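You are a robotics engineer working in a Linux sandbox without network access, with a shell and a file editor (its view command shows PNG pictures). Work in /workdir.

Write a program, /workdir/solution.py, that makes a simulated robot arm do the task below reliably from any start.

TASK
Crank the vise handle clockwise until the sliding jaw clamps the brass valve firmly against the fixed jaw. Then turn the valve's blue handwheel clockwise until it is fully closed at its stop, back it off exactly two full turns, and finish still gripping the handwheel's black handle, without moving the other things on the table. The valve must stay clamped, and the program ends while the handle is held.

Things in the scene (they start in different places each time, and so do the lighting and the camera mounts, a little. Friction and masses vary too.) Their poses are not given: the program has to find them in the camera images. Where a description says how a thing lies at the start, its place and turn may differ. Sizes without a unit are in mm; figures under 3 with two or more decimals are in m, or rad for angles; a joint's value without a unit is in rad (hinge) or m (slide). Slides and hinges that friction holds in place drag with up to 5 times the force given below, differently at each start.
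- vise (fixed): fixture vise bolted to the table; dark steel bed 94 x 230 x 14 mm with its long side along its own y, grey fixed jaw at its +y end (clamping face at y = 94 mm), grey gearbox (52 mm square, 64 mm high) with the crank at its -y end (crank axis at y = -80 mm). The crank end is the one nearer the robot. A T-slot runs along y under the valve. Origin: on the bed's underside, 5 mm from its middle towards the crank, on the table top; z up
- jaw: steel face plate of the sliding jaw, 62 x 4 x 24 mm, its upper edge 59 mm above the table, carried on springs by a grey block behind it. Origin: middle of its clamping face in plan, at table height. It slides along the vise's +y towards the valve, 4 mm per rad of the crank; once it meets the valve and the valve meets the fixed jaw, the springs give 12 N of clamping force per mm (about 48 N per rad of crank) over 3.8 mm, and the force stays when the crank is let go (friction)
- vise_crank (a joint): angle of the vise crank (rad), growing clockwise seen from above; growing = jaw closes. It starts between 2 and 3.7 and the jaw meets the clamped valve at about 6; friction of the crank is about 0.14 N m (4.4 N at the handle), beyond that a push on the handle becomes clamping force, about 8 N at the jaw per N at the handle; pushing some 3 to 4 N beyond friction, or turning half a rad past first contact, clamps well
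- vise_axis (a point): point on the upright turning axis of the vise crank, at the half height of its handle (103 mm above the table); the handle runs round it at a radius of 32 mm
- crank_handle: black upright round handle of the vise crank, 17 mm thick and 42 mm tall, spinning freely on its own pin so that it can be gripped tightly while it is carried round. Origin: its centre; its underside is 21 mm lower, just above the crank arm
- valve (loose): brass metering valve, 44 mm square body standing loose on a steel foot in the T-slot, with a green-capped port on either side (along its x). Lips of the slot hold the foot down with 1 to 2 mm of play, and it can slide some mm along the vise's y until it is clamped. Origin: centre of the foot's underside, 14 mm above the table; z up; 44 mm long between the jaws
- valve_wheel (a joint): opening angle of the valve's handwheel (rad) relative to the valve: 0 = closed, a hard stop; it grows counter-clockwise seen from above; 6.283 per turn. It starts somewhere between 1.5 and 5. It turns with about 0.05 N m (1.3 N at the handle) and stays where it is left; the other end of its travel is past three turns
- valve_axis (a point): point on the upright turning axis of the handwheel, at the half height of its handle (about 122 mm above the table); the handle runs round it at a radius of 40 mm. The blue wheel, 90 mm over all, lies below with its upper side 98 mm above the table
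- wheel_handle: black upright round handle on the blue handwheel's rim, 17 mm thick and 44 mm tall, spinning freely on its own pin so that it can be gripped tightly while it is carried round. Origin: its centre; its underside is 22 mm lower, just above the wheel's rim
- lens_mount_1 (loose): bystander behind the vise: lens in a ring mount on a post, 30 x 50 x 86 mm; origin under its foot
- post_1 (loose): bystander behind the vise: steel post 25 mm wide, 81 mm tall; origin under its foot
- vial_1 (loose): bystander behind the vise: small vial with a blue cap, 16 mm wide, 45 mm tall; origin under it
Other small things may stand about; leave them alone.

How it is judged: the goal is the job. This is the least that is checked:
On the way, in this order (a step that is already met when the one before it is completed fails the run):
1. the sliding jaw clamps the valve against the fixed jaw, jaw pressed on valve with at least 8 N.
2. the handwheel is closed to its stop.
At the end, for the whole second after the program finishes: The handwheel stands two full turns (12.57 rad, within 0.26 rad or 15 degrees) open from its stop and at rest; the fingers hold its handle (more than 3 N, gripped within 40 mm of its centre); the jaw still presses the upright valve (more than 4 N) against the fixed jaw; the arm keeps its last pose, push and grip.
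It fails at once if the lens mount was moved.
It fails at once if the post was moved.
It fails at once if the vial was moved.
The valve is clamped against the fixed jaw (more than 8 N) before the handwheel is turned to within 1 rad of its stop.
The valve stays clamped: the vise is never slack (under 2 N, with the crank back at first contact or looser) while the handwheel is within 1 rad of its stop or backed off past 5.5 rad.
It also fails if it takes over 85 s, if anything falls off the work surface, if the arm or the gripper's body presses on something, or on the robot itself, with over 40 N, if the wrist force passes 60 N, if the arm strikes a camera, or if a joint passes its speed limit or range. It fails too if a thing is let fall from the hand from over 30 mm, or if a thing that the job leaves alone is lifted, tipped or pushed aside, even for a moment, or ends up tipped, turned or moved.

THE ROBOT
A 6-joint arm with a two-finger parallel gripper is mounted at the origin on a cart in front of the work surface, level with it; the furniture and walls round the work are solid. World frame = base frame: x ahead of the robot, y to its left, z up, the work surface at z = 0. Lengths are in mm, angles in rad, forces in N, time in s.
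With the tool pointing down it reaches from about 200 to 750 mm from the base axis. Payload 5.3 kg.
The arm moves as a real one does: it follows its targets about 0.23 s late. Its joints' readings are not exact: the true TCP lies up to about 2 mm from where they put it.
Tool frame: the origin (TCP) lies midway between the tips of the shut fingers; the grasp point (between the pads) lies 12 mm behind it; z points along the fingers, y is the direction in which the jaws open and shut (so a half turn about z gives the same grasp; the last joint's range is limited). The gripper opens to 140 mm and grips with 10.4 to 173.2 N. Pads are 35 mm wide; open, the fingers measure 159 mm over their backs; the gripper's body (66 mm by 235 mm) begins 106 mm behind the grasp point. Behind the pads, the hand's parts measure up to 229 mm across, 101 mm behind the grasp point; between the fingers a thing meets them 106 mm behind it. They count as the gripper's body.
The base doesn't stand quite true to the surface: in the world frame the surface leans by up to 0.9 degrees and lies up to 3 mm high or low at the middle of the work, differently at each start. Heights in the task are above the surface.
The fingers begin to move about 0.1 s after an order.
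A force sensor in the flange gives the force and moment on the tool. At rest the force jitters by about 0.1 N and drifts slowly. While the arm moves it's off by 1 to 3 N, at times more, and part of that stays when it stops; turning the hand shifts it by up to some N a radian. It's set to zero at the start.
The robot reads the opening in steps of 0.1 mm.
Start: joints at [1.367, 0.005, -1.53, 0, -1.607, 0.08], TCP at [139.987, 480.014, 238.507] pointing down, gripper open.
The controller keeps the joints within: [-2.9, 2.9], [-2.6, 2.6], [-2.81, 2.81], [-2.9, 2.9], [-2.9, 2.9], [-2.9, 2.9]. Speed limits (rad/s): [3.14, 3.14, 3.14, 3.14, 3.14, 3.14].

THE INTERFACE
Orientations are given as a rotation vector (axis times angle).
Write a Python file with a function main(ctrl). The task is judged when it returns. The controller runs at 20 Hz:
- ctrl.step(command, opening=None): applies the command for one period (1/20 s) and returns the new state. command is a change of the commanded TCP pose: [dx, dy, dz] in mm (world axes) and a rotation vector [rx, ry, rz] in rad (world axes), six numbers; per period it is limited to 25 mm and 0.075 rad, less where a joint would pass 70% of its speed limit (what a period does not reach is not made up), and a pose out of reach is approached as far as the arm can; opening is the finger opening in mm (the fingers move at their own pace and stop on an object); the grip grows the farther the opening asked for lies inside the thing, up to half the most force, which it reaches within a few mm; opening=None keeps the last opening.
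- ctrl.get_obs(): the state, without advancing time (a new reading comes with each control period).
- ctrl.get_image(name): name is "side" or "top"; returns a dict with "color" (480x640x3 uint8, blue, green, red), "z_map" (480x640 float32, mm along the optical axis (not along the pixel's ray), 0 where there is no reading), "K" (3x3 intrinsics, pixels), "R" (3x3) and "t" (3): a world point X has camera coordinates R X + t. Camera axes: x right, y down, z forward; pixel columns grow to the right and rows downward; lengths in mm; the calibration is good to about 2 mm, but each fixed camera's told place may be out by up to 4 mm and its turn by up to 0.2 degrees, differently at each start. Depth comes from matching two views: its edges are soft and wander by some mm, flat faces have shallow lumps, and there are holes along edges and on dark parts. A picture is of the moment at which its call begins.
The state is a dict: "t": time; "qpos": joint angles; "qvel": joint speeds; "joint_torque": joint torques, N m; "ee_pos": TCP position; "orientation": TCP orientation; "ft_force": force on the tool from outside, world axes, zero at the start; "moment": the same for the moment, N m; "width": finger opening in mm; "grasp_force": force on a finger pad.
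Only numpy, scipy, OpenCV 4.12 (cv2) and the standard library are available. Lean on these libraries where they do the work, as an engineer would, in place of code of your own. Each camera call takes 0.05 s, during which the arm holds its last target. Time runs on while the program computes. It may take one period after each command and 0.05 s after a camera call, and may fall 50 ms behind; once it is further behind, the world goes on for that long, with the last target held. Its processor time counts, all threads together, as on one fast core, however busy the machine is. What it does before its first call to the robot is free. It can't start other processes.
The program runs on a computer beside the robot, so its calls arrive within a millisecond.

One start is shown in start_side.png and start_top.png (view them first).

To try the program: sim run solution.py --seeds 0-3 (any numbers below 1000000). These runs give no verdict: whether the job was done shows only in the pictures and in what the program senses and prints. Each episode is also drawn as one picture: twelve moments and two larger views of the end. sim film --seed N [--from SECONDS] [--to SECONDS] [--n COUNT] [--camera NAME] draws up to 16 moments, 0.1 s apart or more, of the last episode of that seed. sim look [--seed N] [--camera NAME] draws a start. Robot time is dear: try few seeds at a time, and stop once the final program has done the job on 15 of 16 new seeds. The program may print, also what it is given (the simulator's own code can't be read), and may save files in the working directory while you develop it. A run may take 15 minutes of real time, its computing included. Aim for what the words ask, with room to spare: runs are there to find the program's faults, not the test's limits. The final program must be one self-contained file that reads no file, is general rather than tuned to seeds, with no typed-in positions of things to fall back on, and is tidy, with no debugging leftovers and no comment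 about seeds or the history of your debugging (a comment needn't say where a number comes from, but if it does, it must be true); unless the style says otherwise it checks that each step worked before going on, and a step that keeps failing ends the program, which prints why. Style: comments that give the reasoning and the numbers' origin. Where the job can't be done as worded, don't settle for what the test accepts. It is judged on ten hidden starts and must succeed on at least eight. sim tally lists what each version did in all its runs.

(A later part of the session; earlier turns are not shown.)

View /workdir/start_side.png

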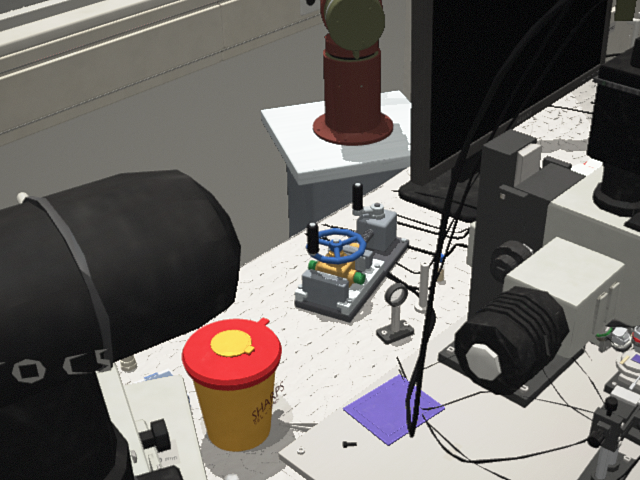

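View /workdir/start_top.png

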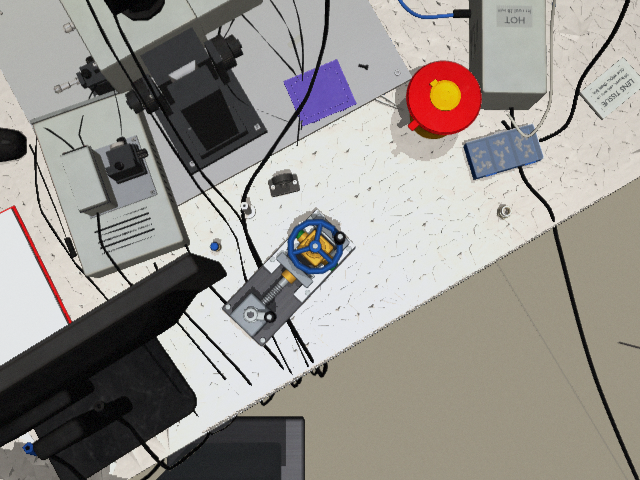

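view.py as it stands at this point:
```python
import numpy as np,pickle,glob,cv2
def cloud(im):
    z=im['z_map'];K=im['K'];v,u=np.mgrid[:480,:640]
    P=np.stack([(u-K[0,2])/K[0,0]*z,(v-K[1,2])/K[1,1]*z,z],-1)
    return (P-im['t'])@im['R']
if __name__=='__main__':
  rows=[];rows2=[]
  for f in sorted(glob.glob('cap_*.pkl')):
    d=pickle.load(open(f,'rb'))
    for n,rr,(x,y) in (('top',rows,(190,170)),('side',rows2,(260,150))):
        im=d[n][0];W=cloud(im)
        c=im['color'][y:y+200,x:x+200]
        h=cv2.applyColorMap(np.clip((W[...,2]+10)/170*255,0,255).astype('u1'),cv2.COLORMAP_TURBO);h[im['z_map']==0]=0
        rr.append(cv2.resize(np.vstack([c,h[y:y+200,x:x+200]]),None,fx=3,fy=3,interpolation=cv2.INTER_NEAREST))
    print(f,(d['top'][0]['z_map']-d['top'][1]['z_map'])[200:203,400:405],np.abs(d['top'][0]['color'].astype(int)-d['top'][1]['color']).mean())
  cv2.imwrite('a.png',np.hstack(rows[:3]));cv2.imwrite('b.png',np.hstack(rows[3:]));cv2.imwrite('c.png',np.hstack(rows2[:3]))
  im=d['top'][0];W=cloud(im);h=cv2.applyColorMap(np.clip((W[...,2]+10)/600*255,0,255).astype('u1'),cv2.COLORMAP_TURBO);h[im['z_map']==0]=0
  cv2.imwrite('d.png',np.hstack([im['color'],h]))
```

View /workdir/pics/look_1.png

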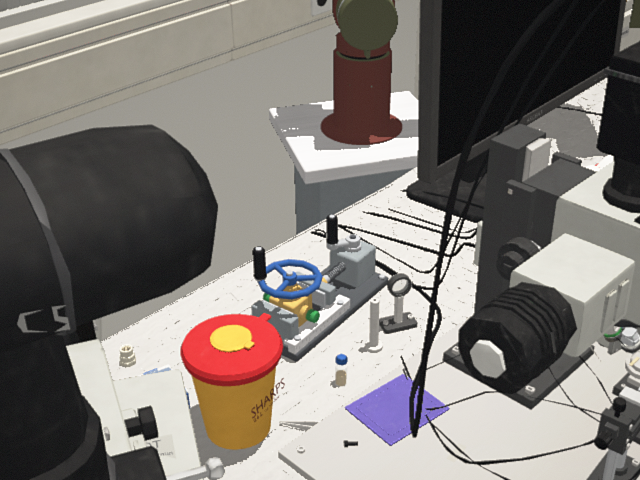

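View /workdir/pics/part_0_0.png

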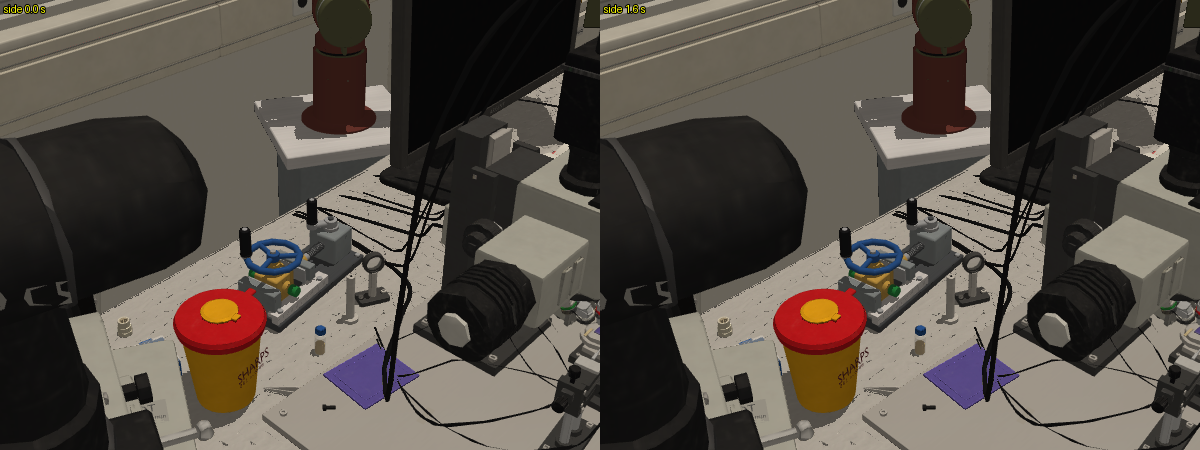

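```bash
cd /workdir; cat > map2.py <<'E'
from view import *
n_=np.array([.862,.507]);t_=np.array([-.507,.862])
I=np.zeros((1500,1600,3),'u1')
for f in sorted(glob.glob('cap_*.pkl')):
  d=pickle.load(open(f,'rb'))
  for n,col in (('top',(0,255,0)),('side',(0,128,255))):
    im=dict(d[n][0]);Z=np.array([i['z_map'] for i in d[n]]);z=Z.mean(0)*(Z>0).all(0)
    good=(cv2.dilate(z,np.ones((5,5)))-cv2.erode(z,np.ones((5,5))))<50
    im['z_map']=z;W=cloud(im)[good&(z>0)]
    N=W[:,:2]@n_;T=W[:,:2]@t_
    ok=(N>200)&(N<480)&(T>-500)&(T<500)&(W[:,2]>-10)
    r=(700-W[ok,2]).astype(int).clip(0,749);I[r,(500-T[ok]).astype(int)]=col
    I[r,(1000+N[ok]).astype(int)]=col
    ok=(N>100)&(N<700)&(T>-500)&(T<500)&(W[:,2]>140)
    I[(1500-N[ok]).astype(int),(500-T[ok]).astype(int)]=col
for t in range(-400,500,100): cv2.line(I,(500-t,0),(500-t,1500),(90,90,90));cv2.putText(I,str(t),(500-t,20),0,.5,(255,255,255))
for z in range(0,700,100): cv2.line(I,(0,700-z),(1600,700-z),(90,90,90));cv2.putText(I,str(z),(0,700-z),0,.5,(255,255,255))
for z in range(100,700,100): cv2.line(I,(0,1500-z),(1000,1500-z),(90,90,90));cv2.putText(I,str(z),(0,1500-z),0,.5,(255,255,255));cv2.line(I,(1000+z,0),(1000+z,750),(90,90,90));cv2.putText(I,str(z),(1000+z,20),0,.5,(255,255,255))
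for s in (-117,0,117):
    p=np.array([140,480])+s*np.array([.96,-.28]);cv2.circle(I,(int(500-p@t_),int(1500-p@n_)),5,(0,0,255),-1)
cv2.imwrite('a.png',I)
o=[]
for f in sorted(glob.glob('cap_*.pkl'))[:4]:
  d=pickle.load(open(f,'rb'));o.append(cv2.resize((255*(d['side'][0]['color'][:200,380:]/255)**.5).astype('u1'),None,fx=3,fy=3))
cv2.imwrite('b.png',np.vstack([np.hstack(o[:2]),np.hstack(o[2:])]))
E
python3 map2.py
```

View /workdir/a.png

View /workdir/b.png

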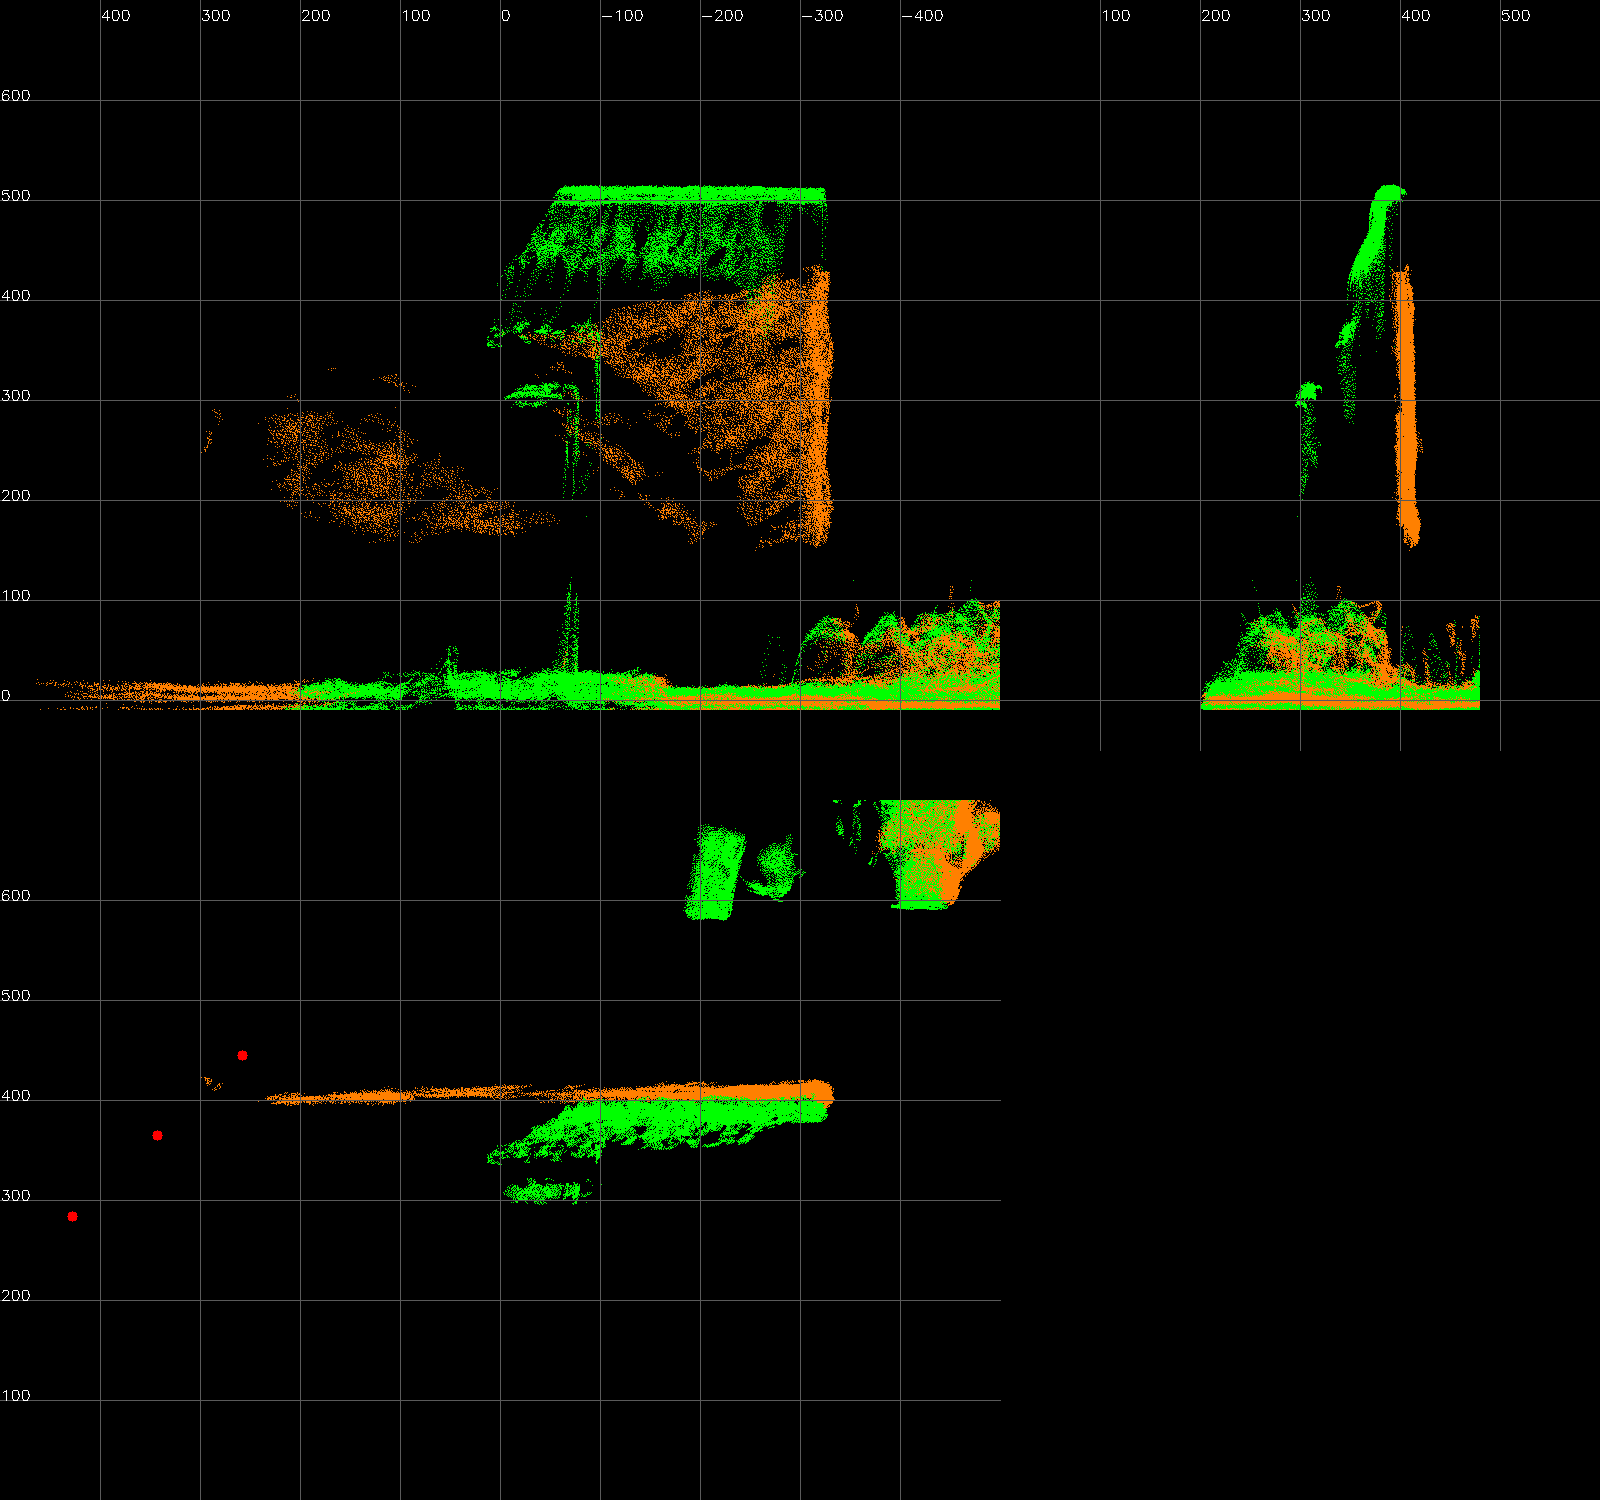

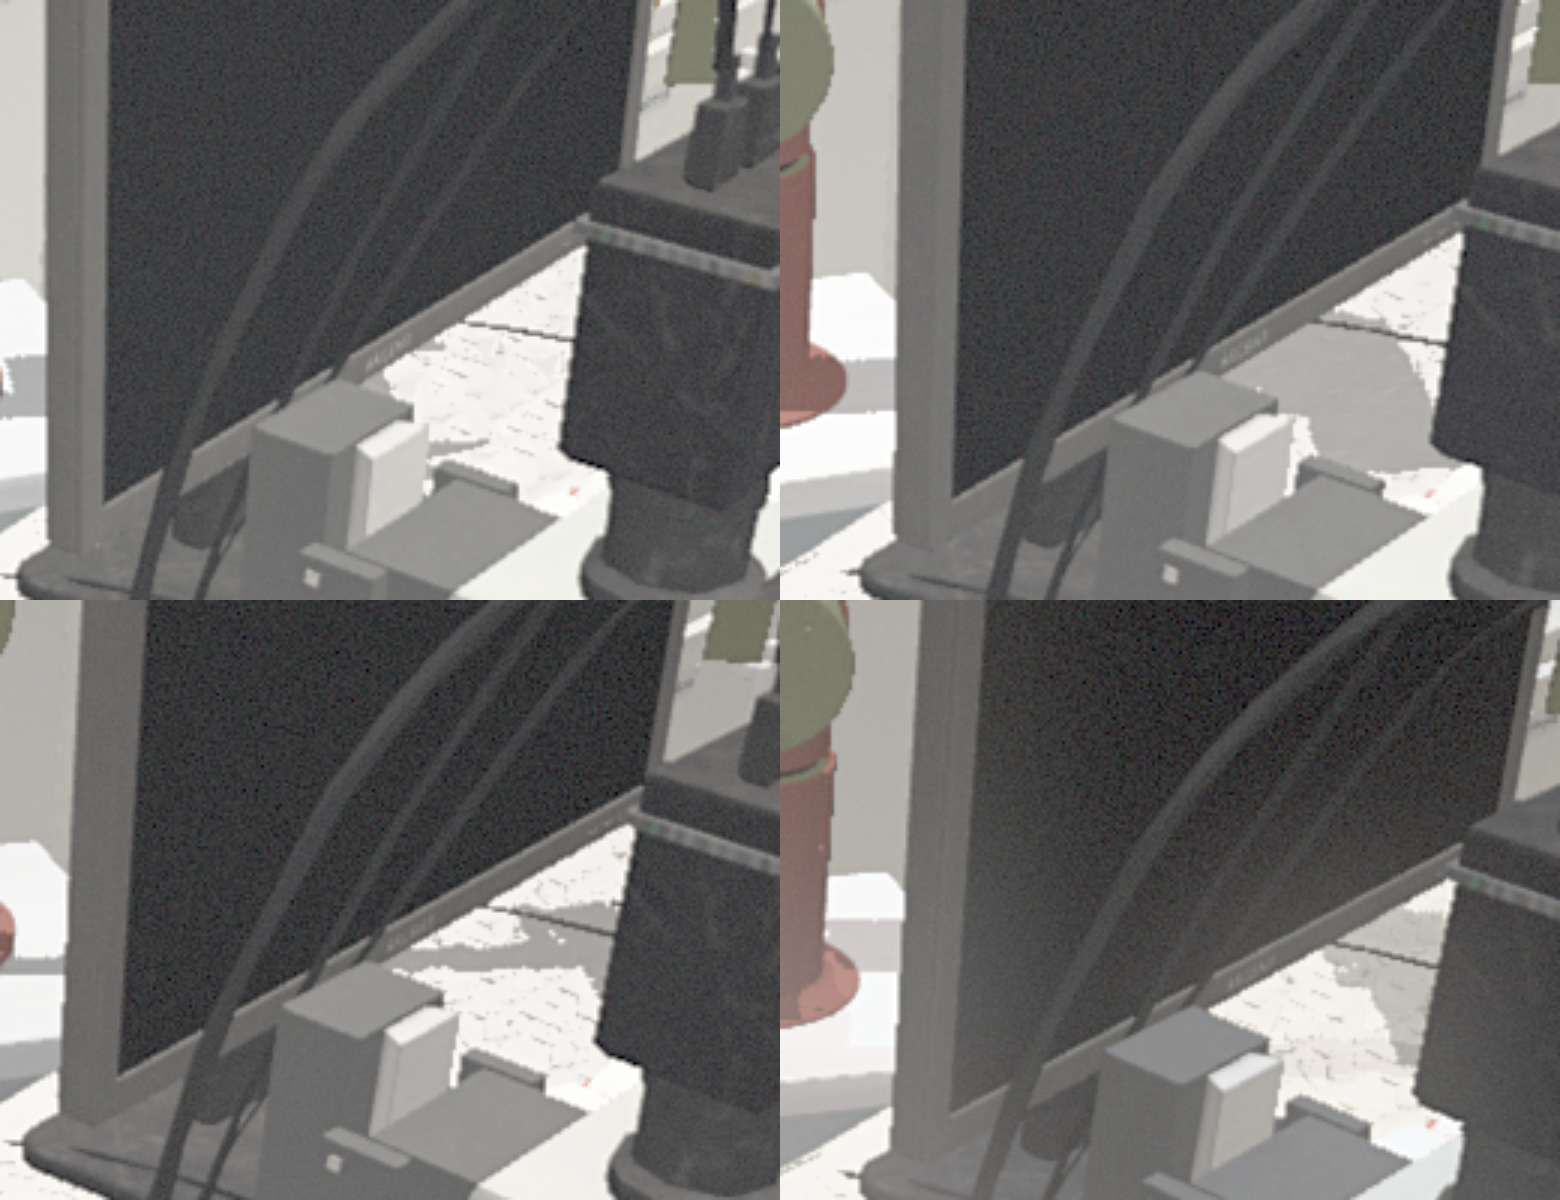

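```bash
cd /workdir; cat > per.py <<'E'
import numpy as np, cv2
CRANK_R, WHEEL_R = 32.0, 40.0
CRANK_TOP, WHEEL_TOP = 124.0, 144.0
RIM_Z, HUB_Z = 95.0, 84.0
class Failure(Exception): pass
def unit(a): return np.array([np.cos(a), np.sin(a)])
def bearing(v): return np.arctan2(v[1], v[0])

class View:
    """A few frames of one fixed camera, averaged against the noise."""

    def __init__(self, frames):
        self.K, self.R, self.t = (np.asarray(frames[0][k], float) for k in "KRt")
        self.color = sum(f["color"].astype(np.float32) for f in frames) / len(frames)
        count = sum((f["z_map"] > 0).astype(np.float32) for f in frames)
        self.depth = sum(f["z_map"] for f in frames) / np.maximum(count, 1)

    def points(self, rows, cols):
        """World points of the given pixels."""
        rays = np.stack([cols, rows, np.ones_like(rows)], -1) @ np.linalg.inv(self.K).T
        return (rays * self.depth[rows, cols, None] - self.t) @ self.R

    def plan(self, centre, half, z):
        """Colour picture of the level plane at height z, 1 mm per pixel, indexed [y, x]."""
        corner = np.array([centre[0] - half, centre[1] - half, z])
        H = self.K @ np.column_stack([self.R[:, 0], self.R[:, 1], self.R @ corner + self.t])
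        return cv2.warpPerspective(self.color, H, (2 * half + 1, 2 * half + 1),
                                   flags=cv2.INTER_LINEAR | cv2.WARP_INVERSE_MAP)

def radii(half):
    return np.hypot(*np.mgrid[-half:half + 1, -half:half + 1]).astype(np.float32)

def disc(r, half):
    return np.clip(r - radii(half) + 0.5, 0, 1)

def blueness(color):
    b, g, r = cv2.split(color)
    return np.clip(((b - r) / (b + r + 20) - 0.15) / 0.2, 0, 1)

def match(picture, template):
    pad = len(template) // 2
    picture = cv2.copyMakeBorder(picture, pad, pad, pad, pad, cv2.BORDER_REPLICATE)
    return cv2.matchTemplate(picture, cv2.GaussianBlur(template, (0, 0), 1.0), cv2.TM_CCOEFF_NORMED)

def peak(score, centre):
    score = cv2.resize(score, None, fx=3, fy=3, interpolation=cv2.INTER_CUBIC)
    _, best, _, at = cv2.minMaxLoc(score)
    return centre + (np.array(at) - len(score) // 2) / 3.0, best
E
cat > t1.py <<'E'
from per import *
import pickle,glob
out=[]
for f in sorted(glob.glob('cap_*.pkl')):
    v=View(pickle.load(open(f,'rb'))['top'])
    c=np.array([500.,0]);s=match(blueness(v.plan(c,400,RIM_Z)),disc(45,50)-disc(35,50))
    w,b=peak(s,c);print(w,b)
    P=v.plan(w,60,WHEEL_TOP);g=P.mean(2)
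    T=1-disc(8.5,8)+disc(3.5,8)
    sc=match(np.sqrt(g),T)-2*(np.abs(radii(60)-40)>4)
    h,b=peak(sc,w);print(' h',h,b,np.linalg.norm(h-w))
    P2=v.plan(w,200,CRANK_TOP);g=P2.mean(2)
    sc=match(np.sqrt(g),T)-2*(np.abs(radii(200)-150)>40)
    k,b=peak(sc,w);s2=sc.copy();cv2.circle(s2,tuple((k-w+200).astype(int).tolist()),6,-1,-1);print(' k',k,b,s2.max())
    P3=v.plan(k,60,HUB_Z)
    out.append(np.vstack([cv2.resize(p,None,fx=2.6,fy=2.6,interpolation=cv2.INTER_CUBIC) for p in (v.plan(w,60,RIM_Z),P,v.plan(k,60,CRANK_TOP),P3)]))
cv2.imwrite('a.png',np.hstack(out).clip(0,255).astype('u1'))
E
python3 t1.py
```

View /workdir/a.png

```text
[290.33333333 320.66666667] 1.1313587427139282
 h [258.         303.33333333] 0.6948242082853666 36.68635834869532
 k [337. 137.] 0.7437599744373771 0.3939555585384369
[483.         254.66666667] 1.2364534139633179
 h [468.33333333 295.33333333] 0.44438661592442874 43.230647564995934
 k [374.66666667 233.33333333] 0.7674543605041135 0.4233442544937134
[ 899.         -184.33333333] 1.1444307565689087
 h [ 923.66666667 -148.66666667] 0.7260926627926083 43.365372770858926
 k [ 729.33333333 -100.66666667] 0.7736951624707398 0.48033344745635986
[ 870.33333333 -122.66666667] 1.1681101322174072
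 h [861.66666667 -80.        ] 0.8446347573073554 43.53797831268185
 k [745.66666667  20.        ] 0.804588144619097 0.5127219557762146
[802.33333333 -93.33333333] 1.225574254989624
 h [824.         -55.66666667] 0.7252249048351693 43.4536790412759
 k [619.66666667 -42.66666667] 0.7315263702632436 0.486590713262558
[496.66666667 217.        ] 1.0631699562072754
 h [532.33333333 192.33333333] 0.7414765028405755 43.36537277085897
 k [586.33333333  50.33333333] 0.7582490708913809 0.43102532625198364
```

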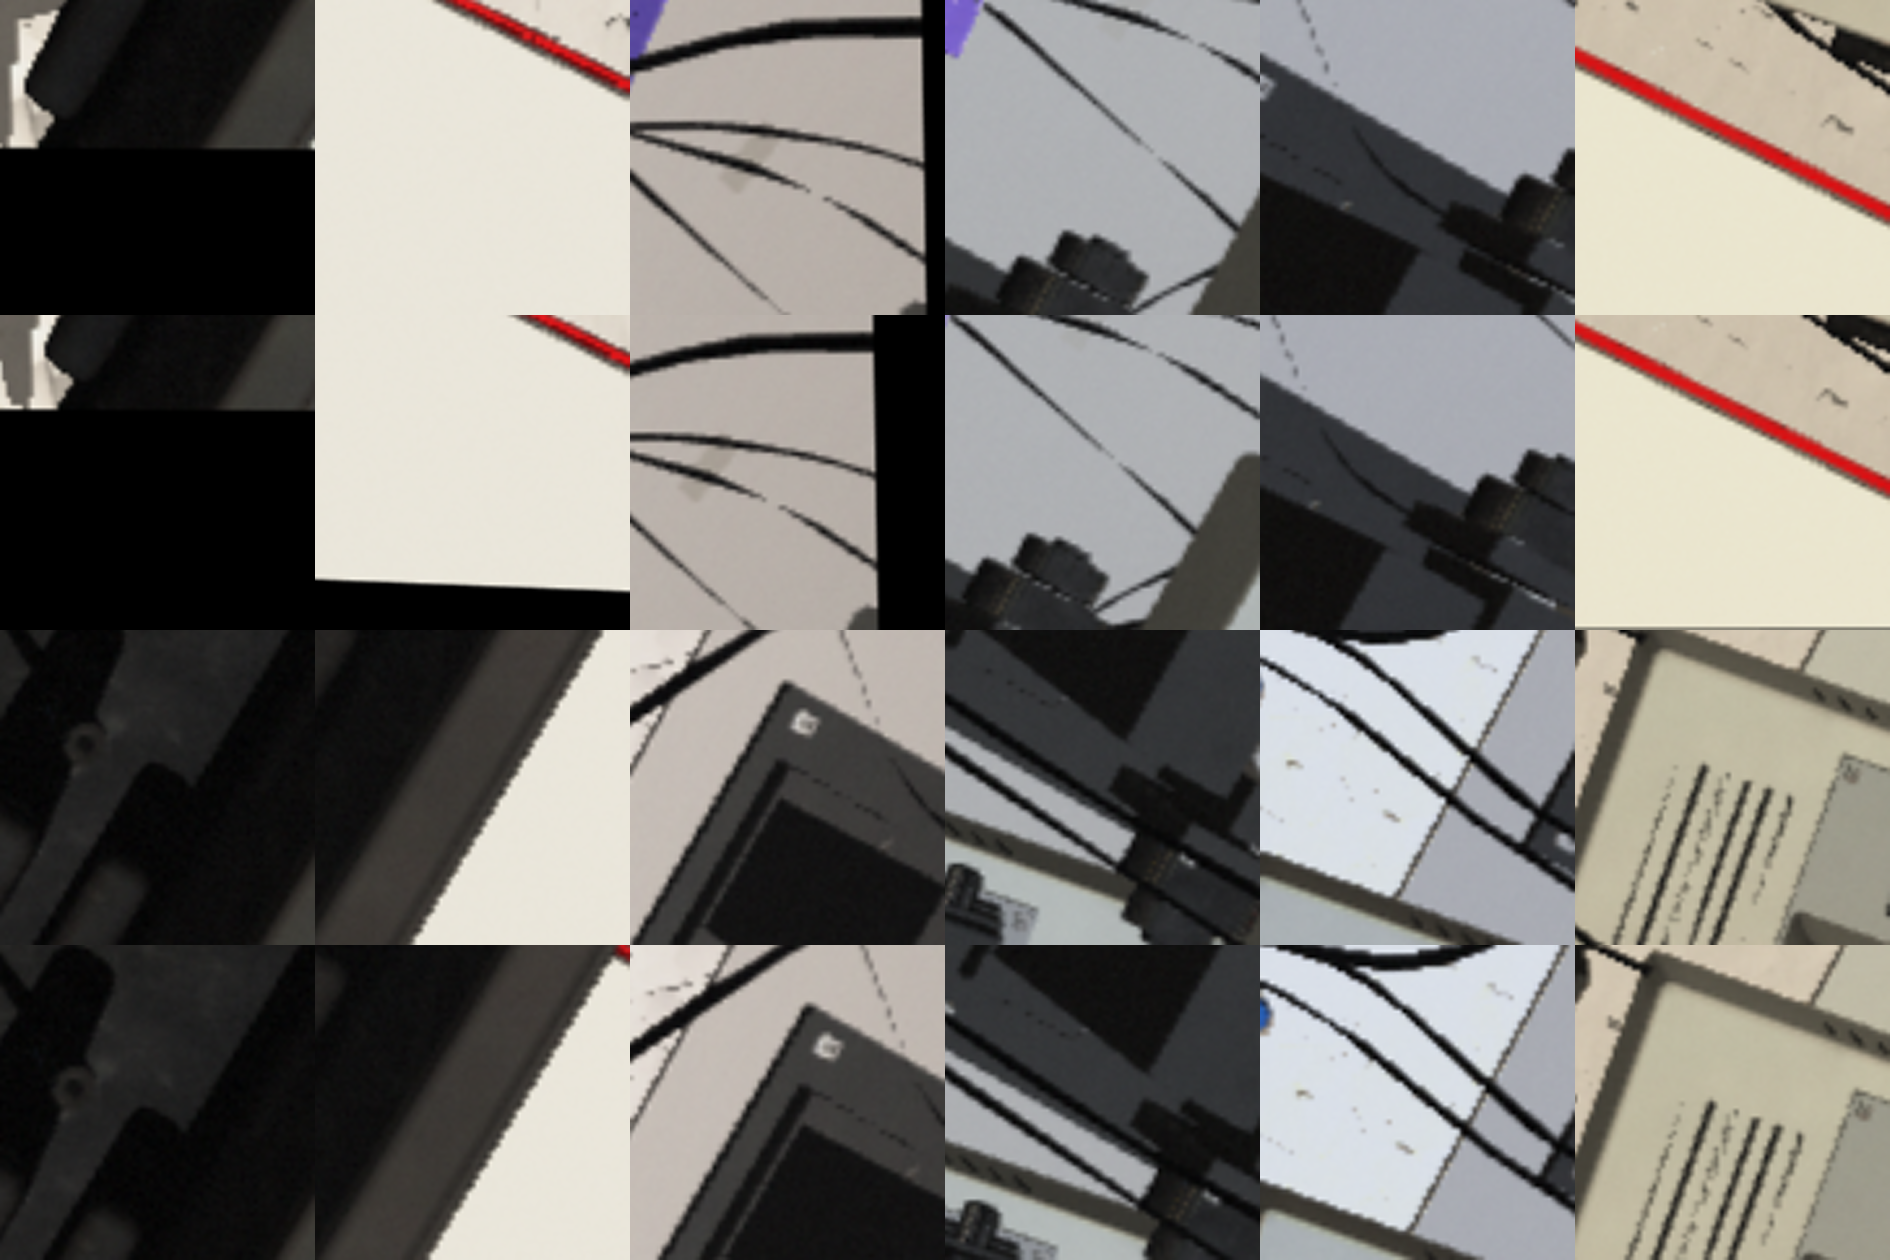

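```bash
cd /workdir; cat >> per.py <<'E'

def ring_mean(picture, inner, outer):
    """Mean of the picture over a ring about every pixel."""
    half = int(outer) + 1
    kernel = disc(outer, half) - (disc(inner, half) if inner else 0)
    return cv2.filter2D(picture, -1, kernel / kernel.sum())

def pin_score(color):
    g=np.log(color.mean(2)+10)
    return 0.5*ring_mean(g,0,3)+0.5*ring_mean(g,10,13)-ring_mean(g,5.5,8)
E
cat > t1.py <<'E'
from per import *
import pickle,glob,time
out=[]
def second(sc,k,c):
    s2=sc.copy();cv2.circle(s2,tuple((k-c+len(sc)//2).astype(int).tolist()),8,-1,-1);return s2.max()
for f in sorted(glob.glob('cap_*.pkl')):
    v=View(pickle.load(open(f,'rb'))['top'])
    c=np.array([500.,0]);B=blueness(v.plan(c,400,RIM_Z));s=ring_mean(B,36,44)-ring_mean(B,47,52)
    w,b=peak(s,c);print(w,b,second(s,w,c))
    P=v.plan(w,60,WHEEL_TOP)
    sc=pin_score(P)-2*(np.abs(radii(60)-40)>5)
    h,b=peak(sc,w);print(' h',h,b,second(sc,h,w),np.linalg.norm(h-w))
    P2=v.plan(w,200,CRANK_TOP)
    sc=pin_score(P2)-2*(np.abs(radii(200)-150)>40)
    k,b=peak(sc,w);print(' k',k,b,second(sc,k,w))
    P3=v.plan(k,60,HUB_Z);g=np.log(P3.mean(2)+10)
    sc=ring_mean(g,5,9)-.5*ring_mean(g,0,3)-.5*ring_mean(g,12,15)-2*(np.abs(radii(60)-32)>4)
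    a,b=peak(sc,k);print(' a',a,b,second(sc,a,k),np.linalg.norm(a-k),np.linalg.norm(a-w),'ang',bearing(w-a),(bearing(w-a)-bearing(k-a)))
    out.append(np.vstack([cv2.resize(p,None,fx=2.6,fy=2.6,interpolation=cv2.INTER_CUBIC) for p in (v.plan(w,60,RIM_Z),v.plan(h,60,WHEEL_TOP),v.plan(k,60,CRANK_TOP),v.plan(a,60,HUB_Z))]))
cv2.imwrite('a.png',np.hstack(out).clip(0,255).astype('u1'))
E
python3 t1.py
```

View /workdir/a.png

```text
[ 558.         -289.66666667] 0.8690281510353088 0.32620484
 h [ 579.33333333 -322.66666667] 1.2502139749561252 0.3621644973754883 39.29517923500429
 k [ 445.33333333 -201.        ] 1.1759701722050553 0.5772271156311035
 a [ 418.         -192.66666667] 0.7940344031616187 0.45484495162963867 28.575436226863705 170.32028651925174 ang -0.6059159966736807 -0.3099899582094718
[ 618.66666667 -304.33333333] 0.8812024593353271 0.40961483
 h [ 610.33333333 -343.        ] 1.2805602374794063 0.48231935501098633 39.554463155951915
 k [ 527.33333333 -217.        ] 1.3437864820568861 0.6250882148742676
 a [ 550.66666667 -200.66666667] 0.7092500476805841 0.5088636875152588 28.481963103378675 123.97894086407487 ang -0.9902507065761719 1.5406159826244132
[ 574.         -340.66666667] 0.8681513071060181 0.33880746
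 h [ 534.33333333 -350.        ] 1.2924539115309108 0.4105186462402344 40.74991479200358
 k [ 432.66666667 -254.33333333] 1.2966473183986273 0.6457476615905762
 a [ 448.33333333 -222.66666667] 0.6102450921338509 0.4679732322692871 35.33018853929628 172.38361613306267 ang -0.7539447916402953 1.2762797599124047
[ 515.33333333 -315.        ] 0.8762413263320923 0.32626492
 h [ 480.66666667 -295.33333333] 1.480810277622633 0.39992761611938477 39.85668771430408
 k [ 399.         -220.33333333] 1.4989409942012353 1.0791046619415283
 a [ 364.33333333 -228.        ] 0.8588301813496074 0.5661346912384033 35.50430333854696 174.26990560621763 ang -0.5227048180847393 -0.7403554343717818
[ 538.33333333 -230.33333333] 0.8697892427444458 0.36800247
 h [ 560.         -262.66666667] 1.351025251355135 0.42945241928100586 38.921573566453965
 k [ 433.66666667 -155.        ] 1.303558531970269 1.2410688400268555
 a [ 417.33333333 -178.33333333] 1.0091440110754775 0.5341534614562988 28.481963103378636 131.70041761513136 ang -0.40588879492781316 -1.365959157333502
[ 588.33333333 -329.        ] 0.8654186725616455 0.29513365
 h [ 625.         -342.66666667] 1.2966538484714052 0.42400503158569336 39.13083467321161
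 k [ 457.         -277.33333333] 1.469007201494723 0.5200834274291992
 a [ 465.33333333 -250.        ] 0.6942223201138641 0.2380380630493164 28.575436226863726 146.18481453283724 ang -0.5709264646492088 1.2957959006098956
```

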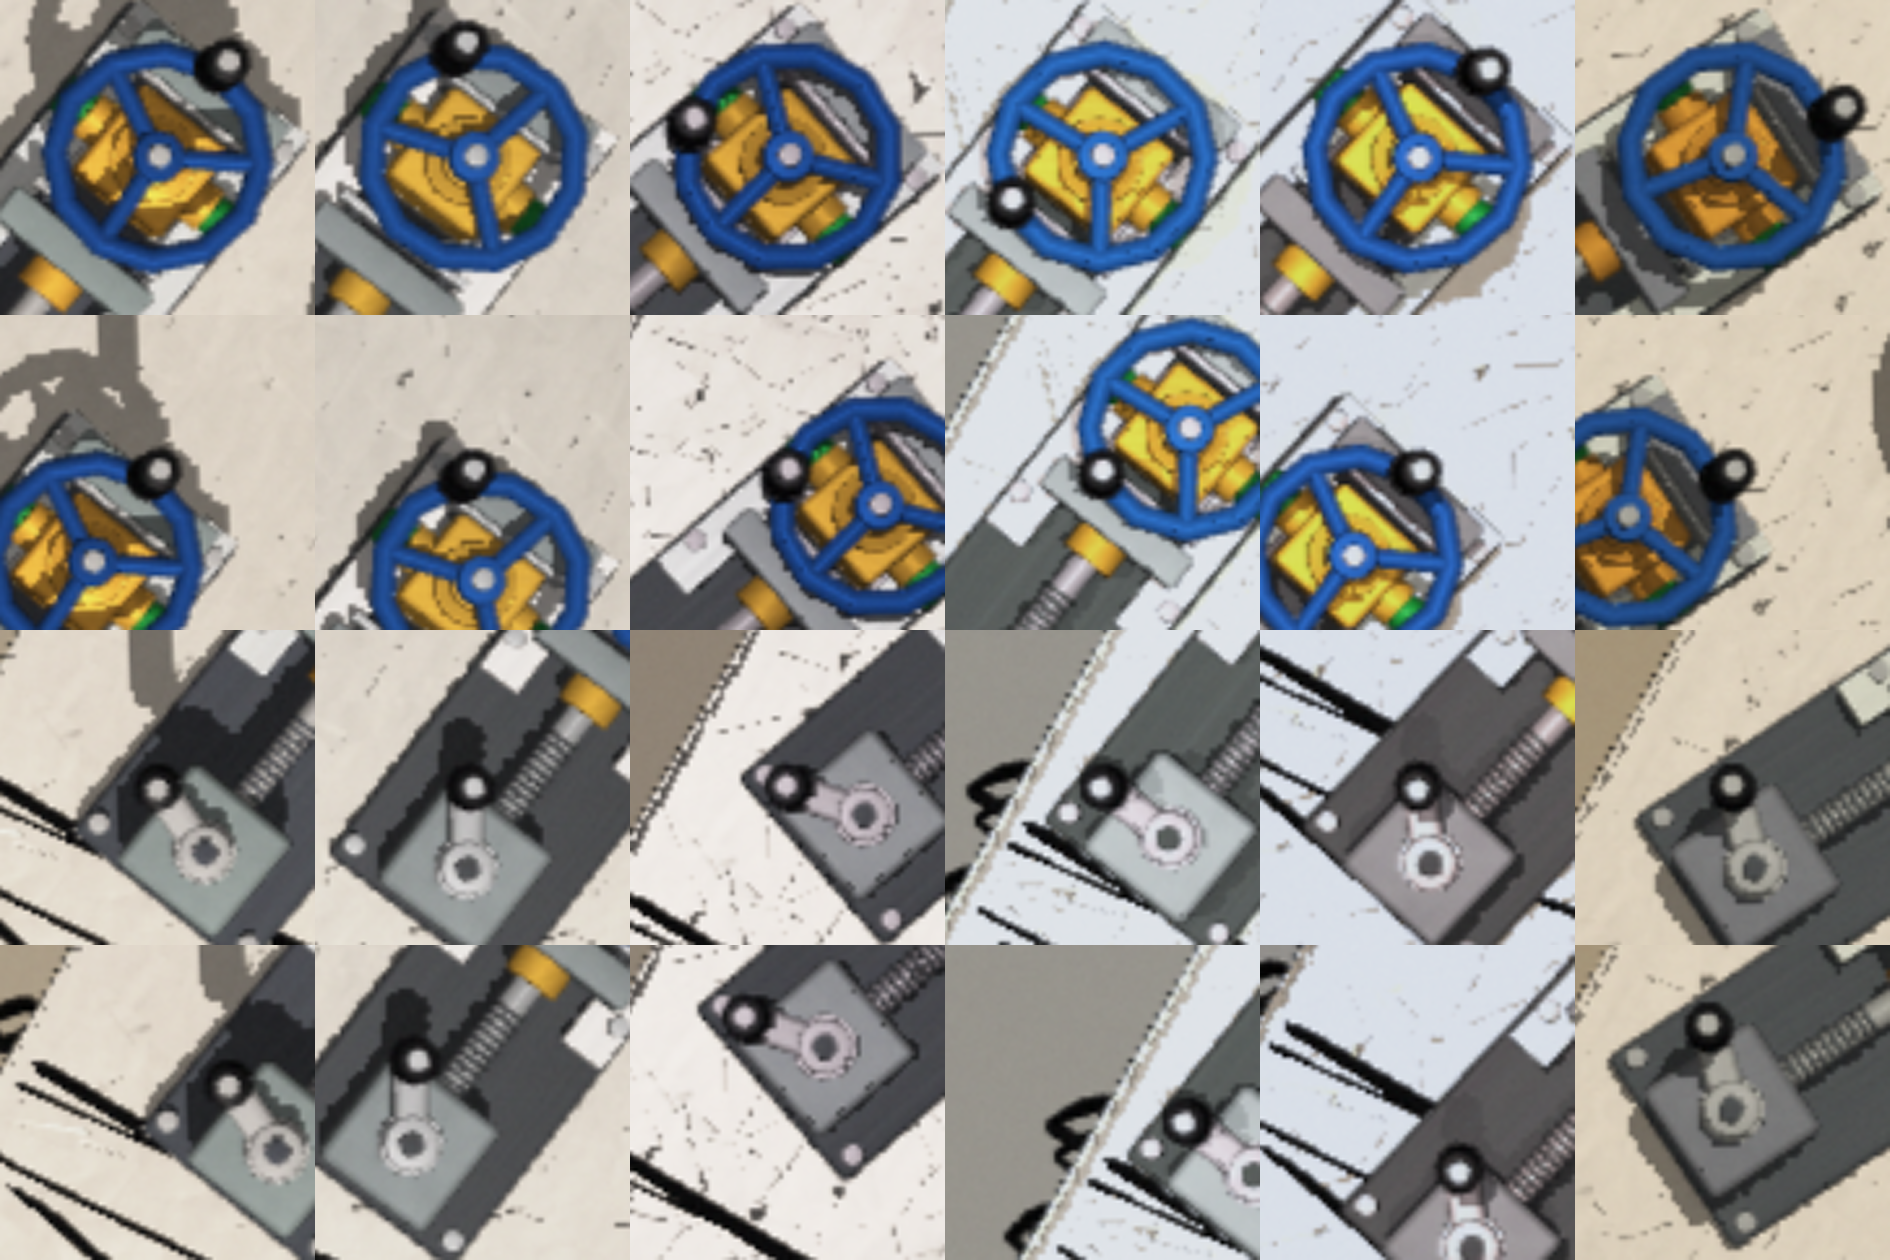

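```bash
cd /workdir; cat >> per.py <<'E'

def ring_floor(picture, radius):
    """Least value on a circle about every pixel."""
    half = int(radius) + 1
    return cv2.erode(picture, (np.abs(radii(half) - radius) < 0.6).astype(np.uint8))
def brassness(color):
    b, g, r = cv2.split(color)
    return np.clip(((r - b) / (b + r + 20) - 0.25) / 0.2, 0, 1)
E
cat > t1.py <<'E'
from per import *
import pickle,glob,time
out=[]
def second(sc,k,c):
    s2=sc.copy();cv2.circle(s2,tuple((k-c+len(sc)//2).astype(int).tolist()),12,-1,-1);return s2.max()
for f in sorted(glob.glob('cap_*.pkl')):
    v=View(pickle.load(open(f,'rb'))['top'])
    c=np.array([500.,0]);B=blueness(v.plan(c,400,RIM_Z));s=ring_mean(B,36,44)-ring_mean(B,47,52)
    w,b=peak(s,c);print(w,b,second(s,w,c))
    sc=ring_mean(brassness(v.plan(w,100,45)),0,11)-2*(np.abs(radii(100)-68)>16)
    co,b=peak(sc,w);print(' collar',b,second(sc,co,w),np.linalg.norm(co-w),bearing(w-co))
    a0=w-149*unit(bearing(w-co))
    g=cv2.GaussianBlur(np.log(v.plan(a0,35,HUB_Z).mean(2)+10),(0,0),1)
    sc=.5*ring_floor(g,7)+.5*ring_mean(g,6,8)-ring_mean(g,0,3)-2*(radii(35)>18)
    a,b=peak(sc,a0);print(' a',a,a-a0,b,second(sc,a,a0),np.linalg.norm(a-w),'ang',bearing(w-a))
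    sc=pin_score(v.plan(a,60,CRANK_TOP))-2*(np.abs(radii(60)-32)>5)
    k,b=peak(sc,a);print(' k',k,b,second(sc,k,a),np.linalg.norm(a-k),(bearing(w-a)-bearing(k-a)))
    out.append(np.vstack([cv2.resize(p,None,fx=2.6,fy=2.6,interpolation=cv2.INTER_CUBIC) for p in (v.plan(co,60,45),v.plan(a,60,HUB_Z))]))
cv2.imwrite('a.png',np.hstack(out).clip(0,255).astype('u1'))
E
python3 t1.py
cat > ex1.py <<'E'
import numpy as np,pickle
from scipy.spatial.transform import Rotation as Rot
def main(ctrl):
    o=ctrl.get_obs();log=[];ims=[]
    S=dict(p=o['ee_pos'].copy(),R=Rot.from_rotvec(o['orientation']))
    def go(p,R):
        dr=(R*S['R'].inv()).as_rotvec();dp=p-S['p']
        o=ctrl.step(np.r_[dp,dr]);S['p']=p;S['R']=R;o['cp']=p;o['cR']=R.as_rotvec();log.append(o)
        if np.linalg.norm(o['ft_force'])>20: print('force',o);raise RuntimeError
    def pose(c):
        az,r,z,yaw,tilt,roll=c
        return np.array([r*np.cos(az),r*np.sin(az),z]),Rot.from_euler('z',az+yaw)*Rot.from_euler('y',tilt)*Rot.from_euler('x',roll)*Rot.from_euler('x',np.pi)
    c=np.array([np.arctan2(S['p'][1],S['p'][0]),np.hypot(*S['p'][:2]),S['p'][2],0,0,0])
    try:
      for tgt,T in (([1.54,500,260,0,0,0],1),([1.54,230,300,0,0,0],2),([-.7,230,300,0,0,0],3.5),([-.7,400,200,0,0,0],2),([-.7,450,200,.8,0,0],1.5),([-.7,450,200,.4,-.35,.3],1.5),([-.7,450,200,-.6,-.35,-.3],1.5),([-.7,330,130,0,0,0],1.5)):
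        tgt=np.array(tgt);n=int(T*20)
        for i in range(1,n+1):
            s=i/n;go(*pose(c+(tgt-c)*s*s*(3-2*s)))
        c=tgt
        for i in range(12):go(*pose(c))
        print(np.round(log[-1]['qpos'],2),log[-1]['ee_pos']-S['p'],log[-1]['ft_force'])
        ims.append((log[-1],ctrl.get_image('top'),ctrl.get_image('side')))
    finally: pickle.dump((log,ims),open('ex1.pkl','wb'))
E
sim run ex1.py --seeds 0
```

View /workdir/a.png

```text
[ 558.         -289.66666667] 0.8690281510353088 0.19183527
 collar 0.7121688325361869 0.6205868124961853 52.47750840968816 -0.9069676498282013
 a [ 464.19559059 -174.64178591] [-2.         -2.33333333] 0.6298043339560309 0.24176931381225586 148.42503298410634 ang -0.8866669102378294
 k [ 445.19559059 -200.97511925] 1.1685208701402559 0.45644474029541016 32.472210341220155 1.3091521359785645
[ 618.66666667 -304.33333333] 0.8812024593353271 0.21657588
 collar 0.6502026658335168 0.3324912488460541 65.73346855969865 -0.9293236127856641
 a [ 527.50863507 -184.61890685] [-2.          0.33333333] 0.72948052241847 0.06929779052734375 150.4703646334524 ang -0.919999567954074
 k [ 527.17530174 -216.95224018] 1.3276321742297494 0.5718350410461426 32.33505150074074 0.6611056719870672
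[ 574.         -340.66666667] 0.8681513071060181 0.23546411
 collar 0.9518664292729597 0.45788711309432983 52.477508409688156 -0.6638286769666941
 a [ 462.97511925 -243.52892393] [6.33333333 5.33333333] 0.7002522595633326 0.3647005558013916 147.5203891358576 ang -0.7187839436037833
 k [ 432.64178591 -254.19559059] 1.2897250128448248 0.4205894470214844 32.1541426396178 2.0846661812813627
[ 515.33333333 -315.        ] 0.8762413263320923 0.20141627
 collar 0.857913173341797 0.5160051584243774 52.477508409688106 -0.9069676498282019
 a [ 422.52892393 -199.97511925] [-1.         -2.33333333] 0.7167175213264159 0.10686206817626953 147.79506621508176 ang -0.8919104756649578
 k [ 399.19559059 -220.30845258] 1.5007021421651683 0.5151081085205078 30.949780110509483 1.5328785179816609
[ 538.33333333 -230.33333333] 0.8697892427444458 0.17775494
 collar 0.6648685712772215 0.6269109845161438 52.47750840968813 -0.9069676498282022
 a [ 438.52892393 -121.64178591] [-8.         -8.66666667] 0.752039576162872 0.23938798904418945 147.56277517533832 ang -0.827997366239769
 k [ 433.86225726 -154.97511925] 1.3063777528627973 0.6761579513549805 33.6584148303049 0.8818949020371996
[ 588.33333333 -329.        ] 0.8654186725616455 0.18629867
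 collar 0.795666150385814 0.5957562327384949 52.613897614814896 -0.5686728496727076
 a [ 464.78348878 -246.42804421] [2.         2.33333333] 0.5618704806310575 0.17455434799194336 148.6024628700464 ang -0.5891526325451443
 k [ 457.11682212 -277.42804421] 1.455469883840749 0.4306807518005371 31.93395963199328 1.2240907172156086
seed 0: ran (21.4 s)
  peaks (forces smoothed over 0.04 s; joint_speed as a share of its limit): {'wrist_N': 3.13, 'joint_speed': 0.69}
  printed:
    [ 1.62  0.01 -1.48  0.   -1.65  0.08] [0.22807822 0.20495546 0.82077819] [-2.0357438   0.97738873 -0.43053328]
    [ 1.71 -0.66 -1.89  0.   -1.9   0.17] [-0.0428043   0.31404115  0.36835715] [-2.30277205  1.23775627 -0.2729386 ]
    [-0.52 -0.66 -1.9  -0.   -1.9   0.18] [-0.47582858  0.32574075  0.36635223] [  5.57897349 -12.68361822   0.12126765]
    [-0.6  -0.25 -1.84 -0.   -1.55  0.1 ] [-0.11214584 -0.01369962  0.60071314] [  4.64458805 -12.45006419  -0.47222645]
    [-0.61 -0.12 -1.73  0.   -1.54 -0.71] [0.09670415 0.24084904 0.47903913] [ 5.72059904 -6.49982503 -0.14816769]
    [-1.05 -0.22 -1.86  0.46 -1.48 -0.84] [0.19935262 0.20800492 0.56682063] [  6.20193211 -10.61117623   2.87318988]
    [-0.21 -0.17 -1.89 -0.42 -1.5   1.14] [-0.49152369  0.79118904 -0.67403663] [  0.39912713 -15.12146569   1.59140828]
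    [-0.63 -0.43 -2.1   0.04 -1.46  0.02] [-0.21435991  0.15325743  0.04411553] [  5.62113667 -12.42829146   0.15614874]
seed 0 drawn, picture: /workdir/pics/film_7_0.png
1 run
```

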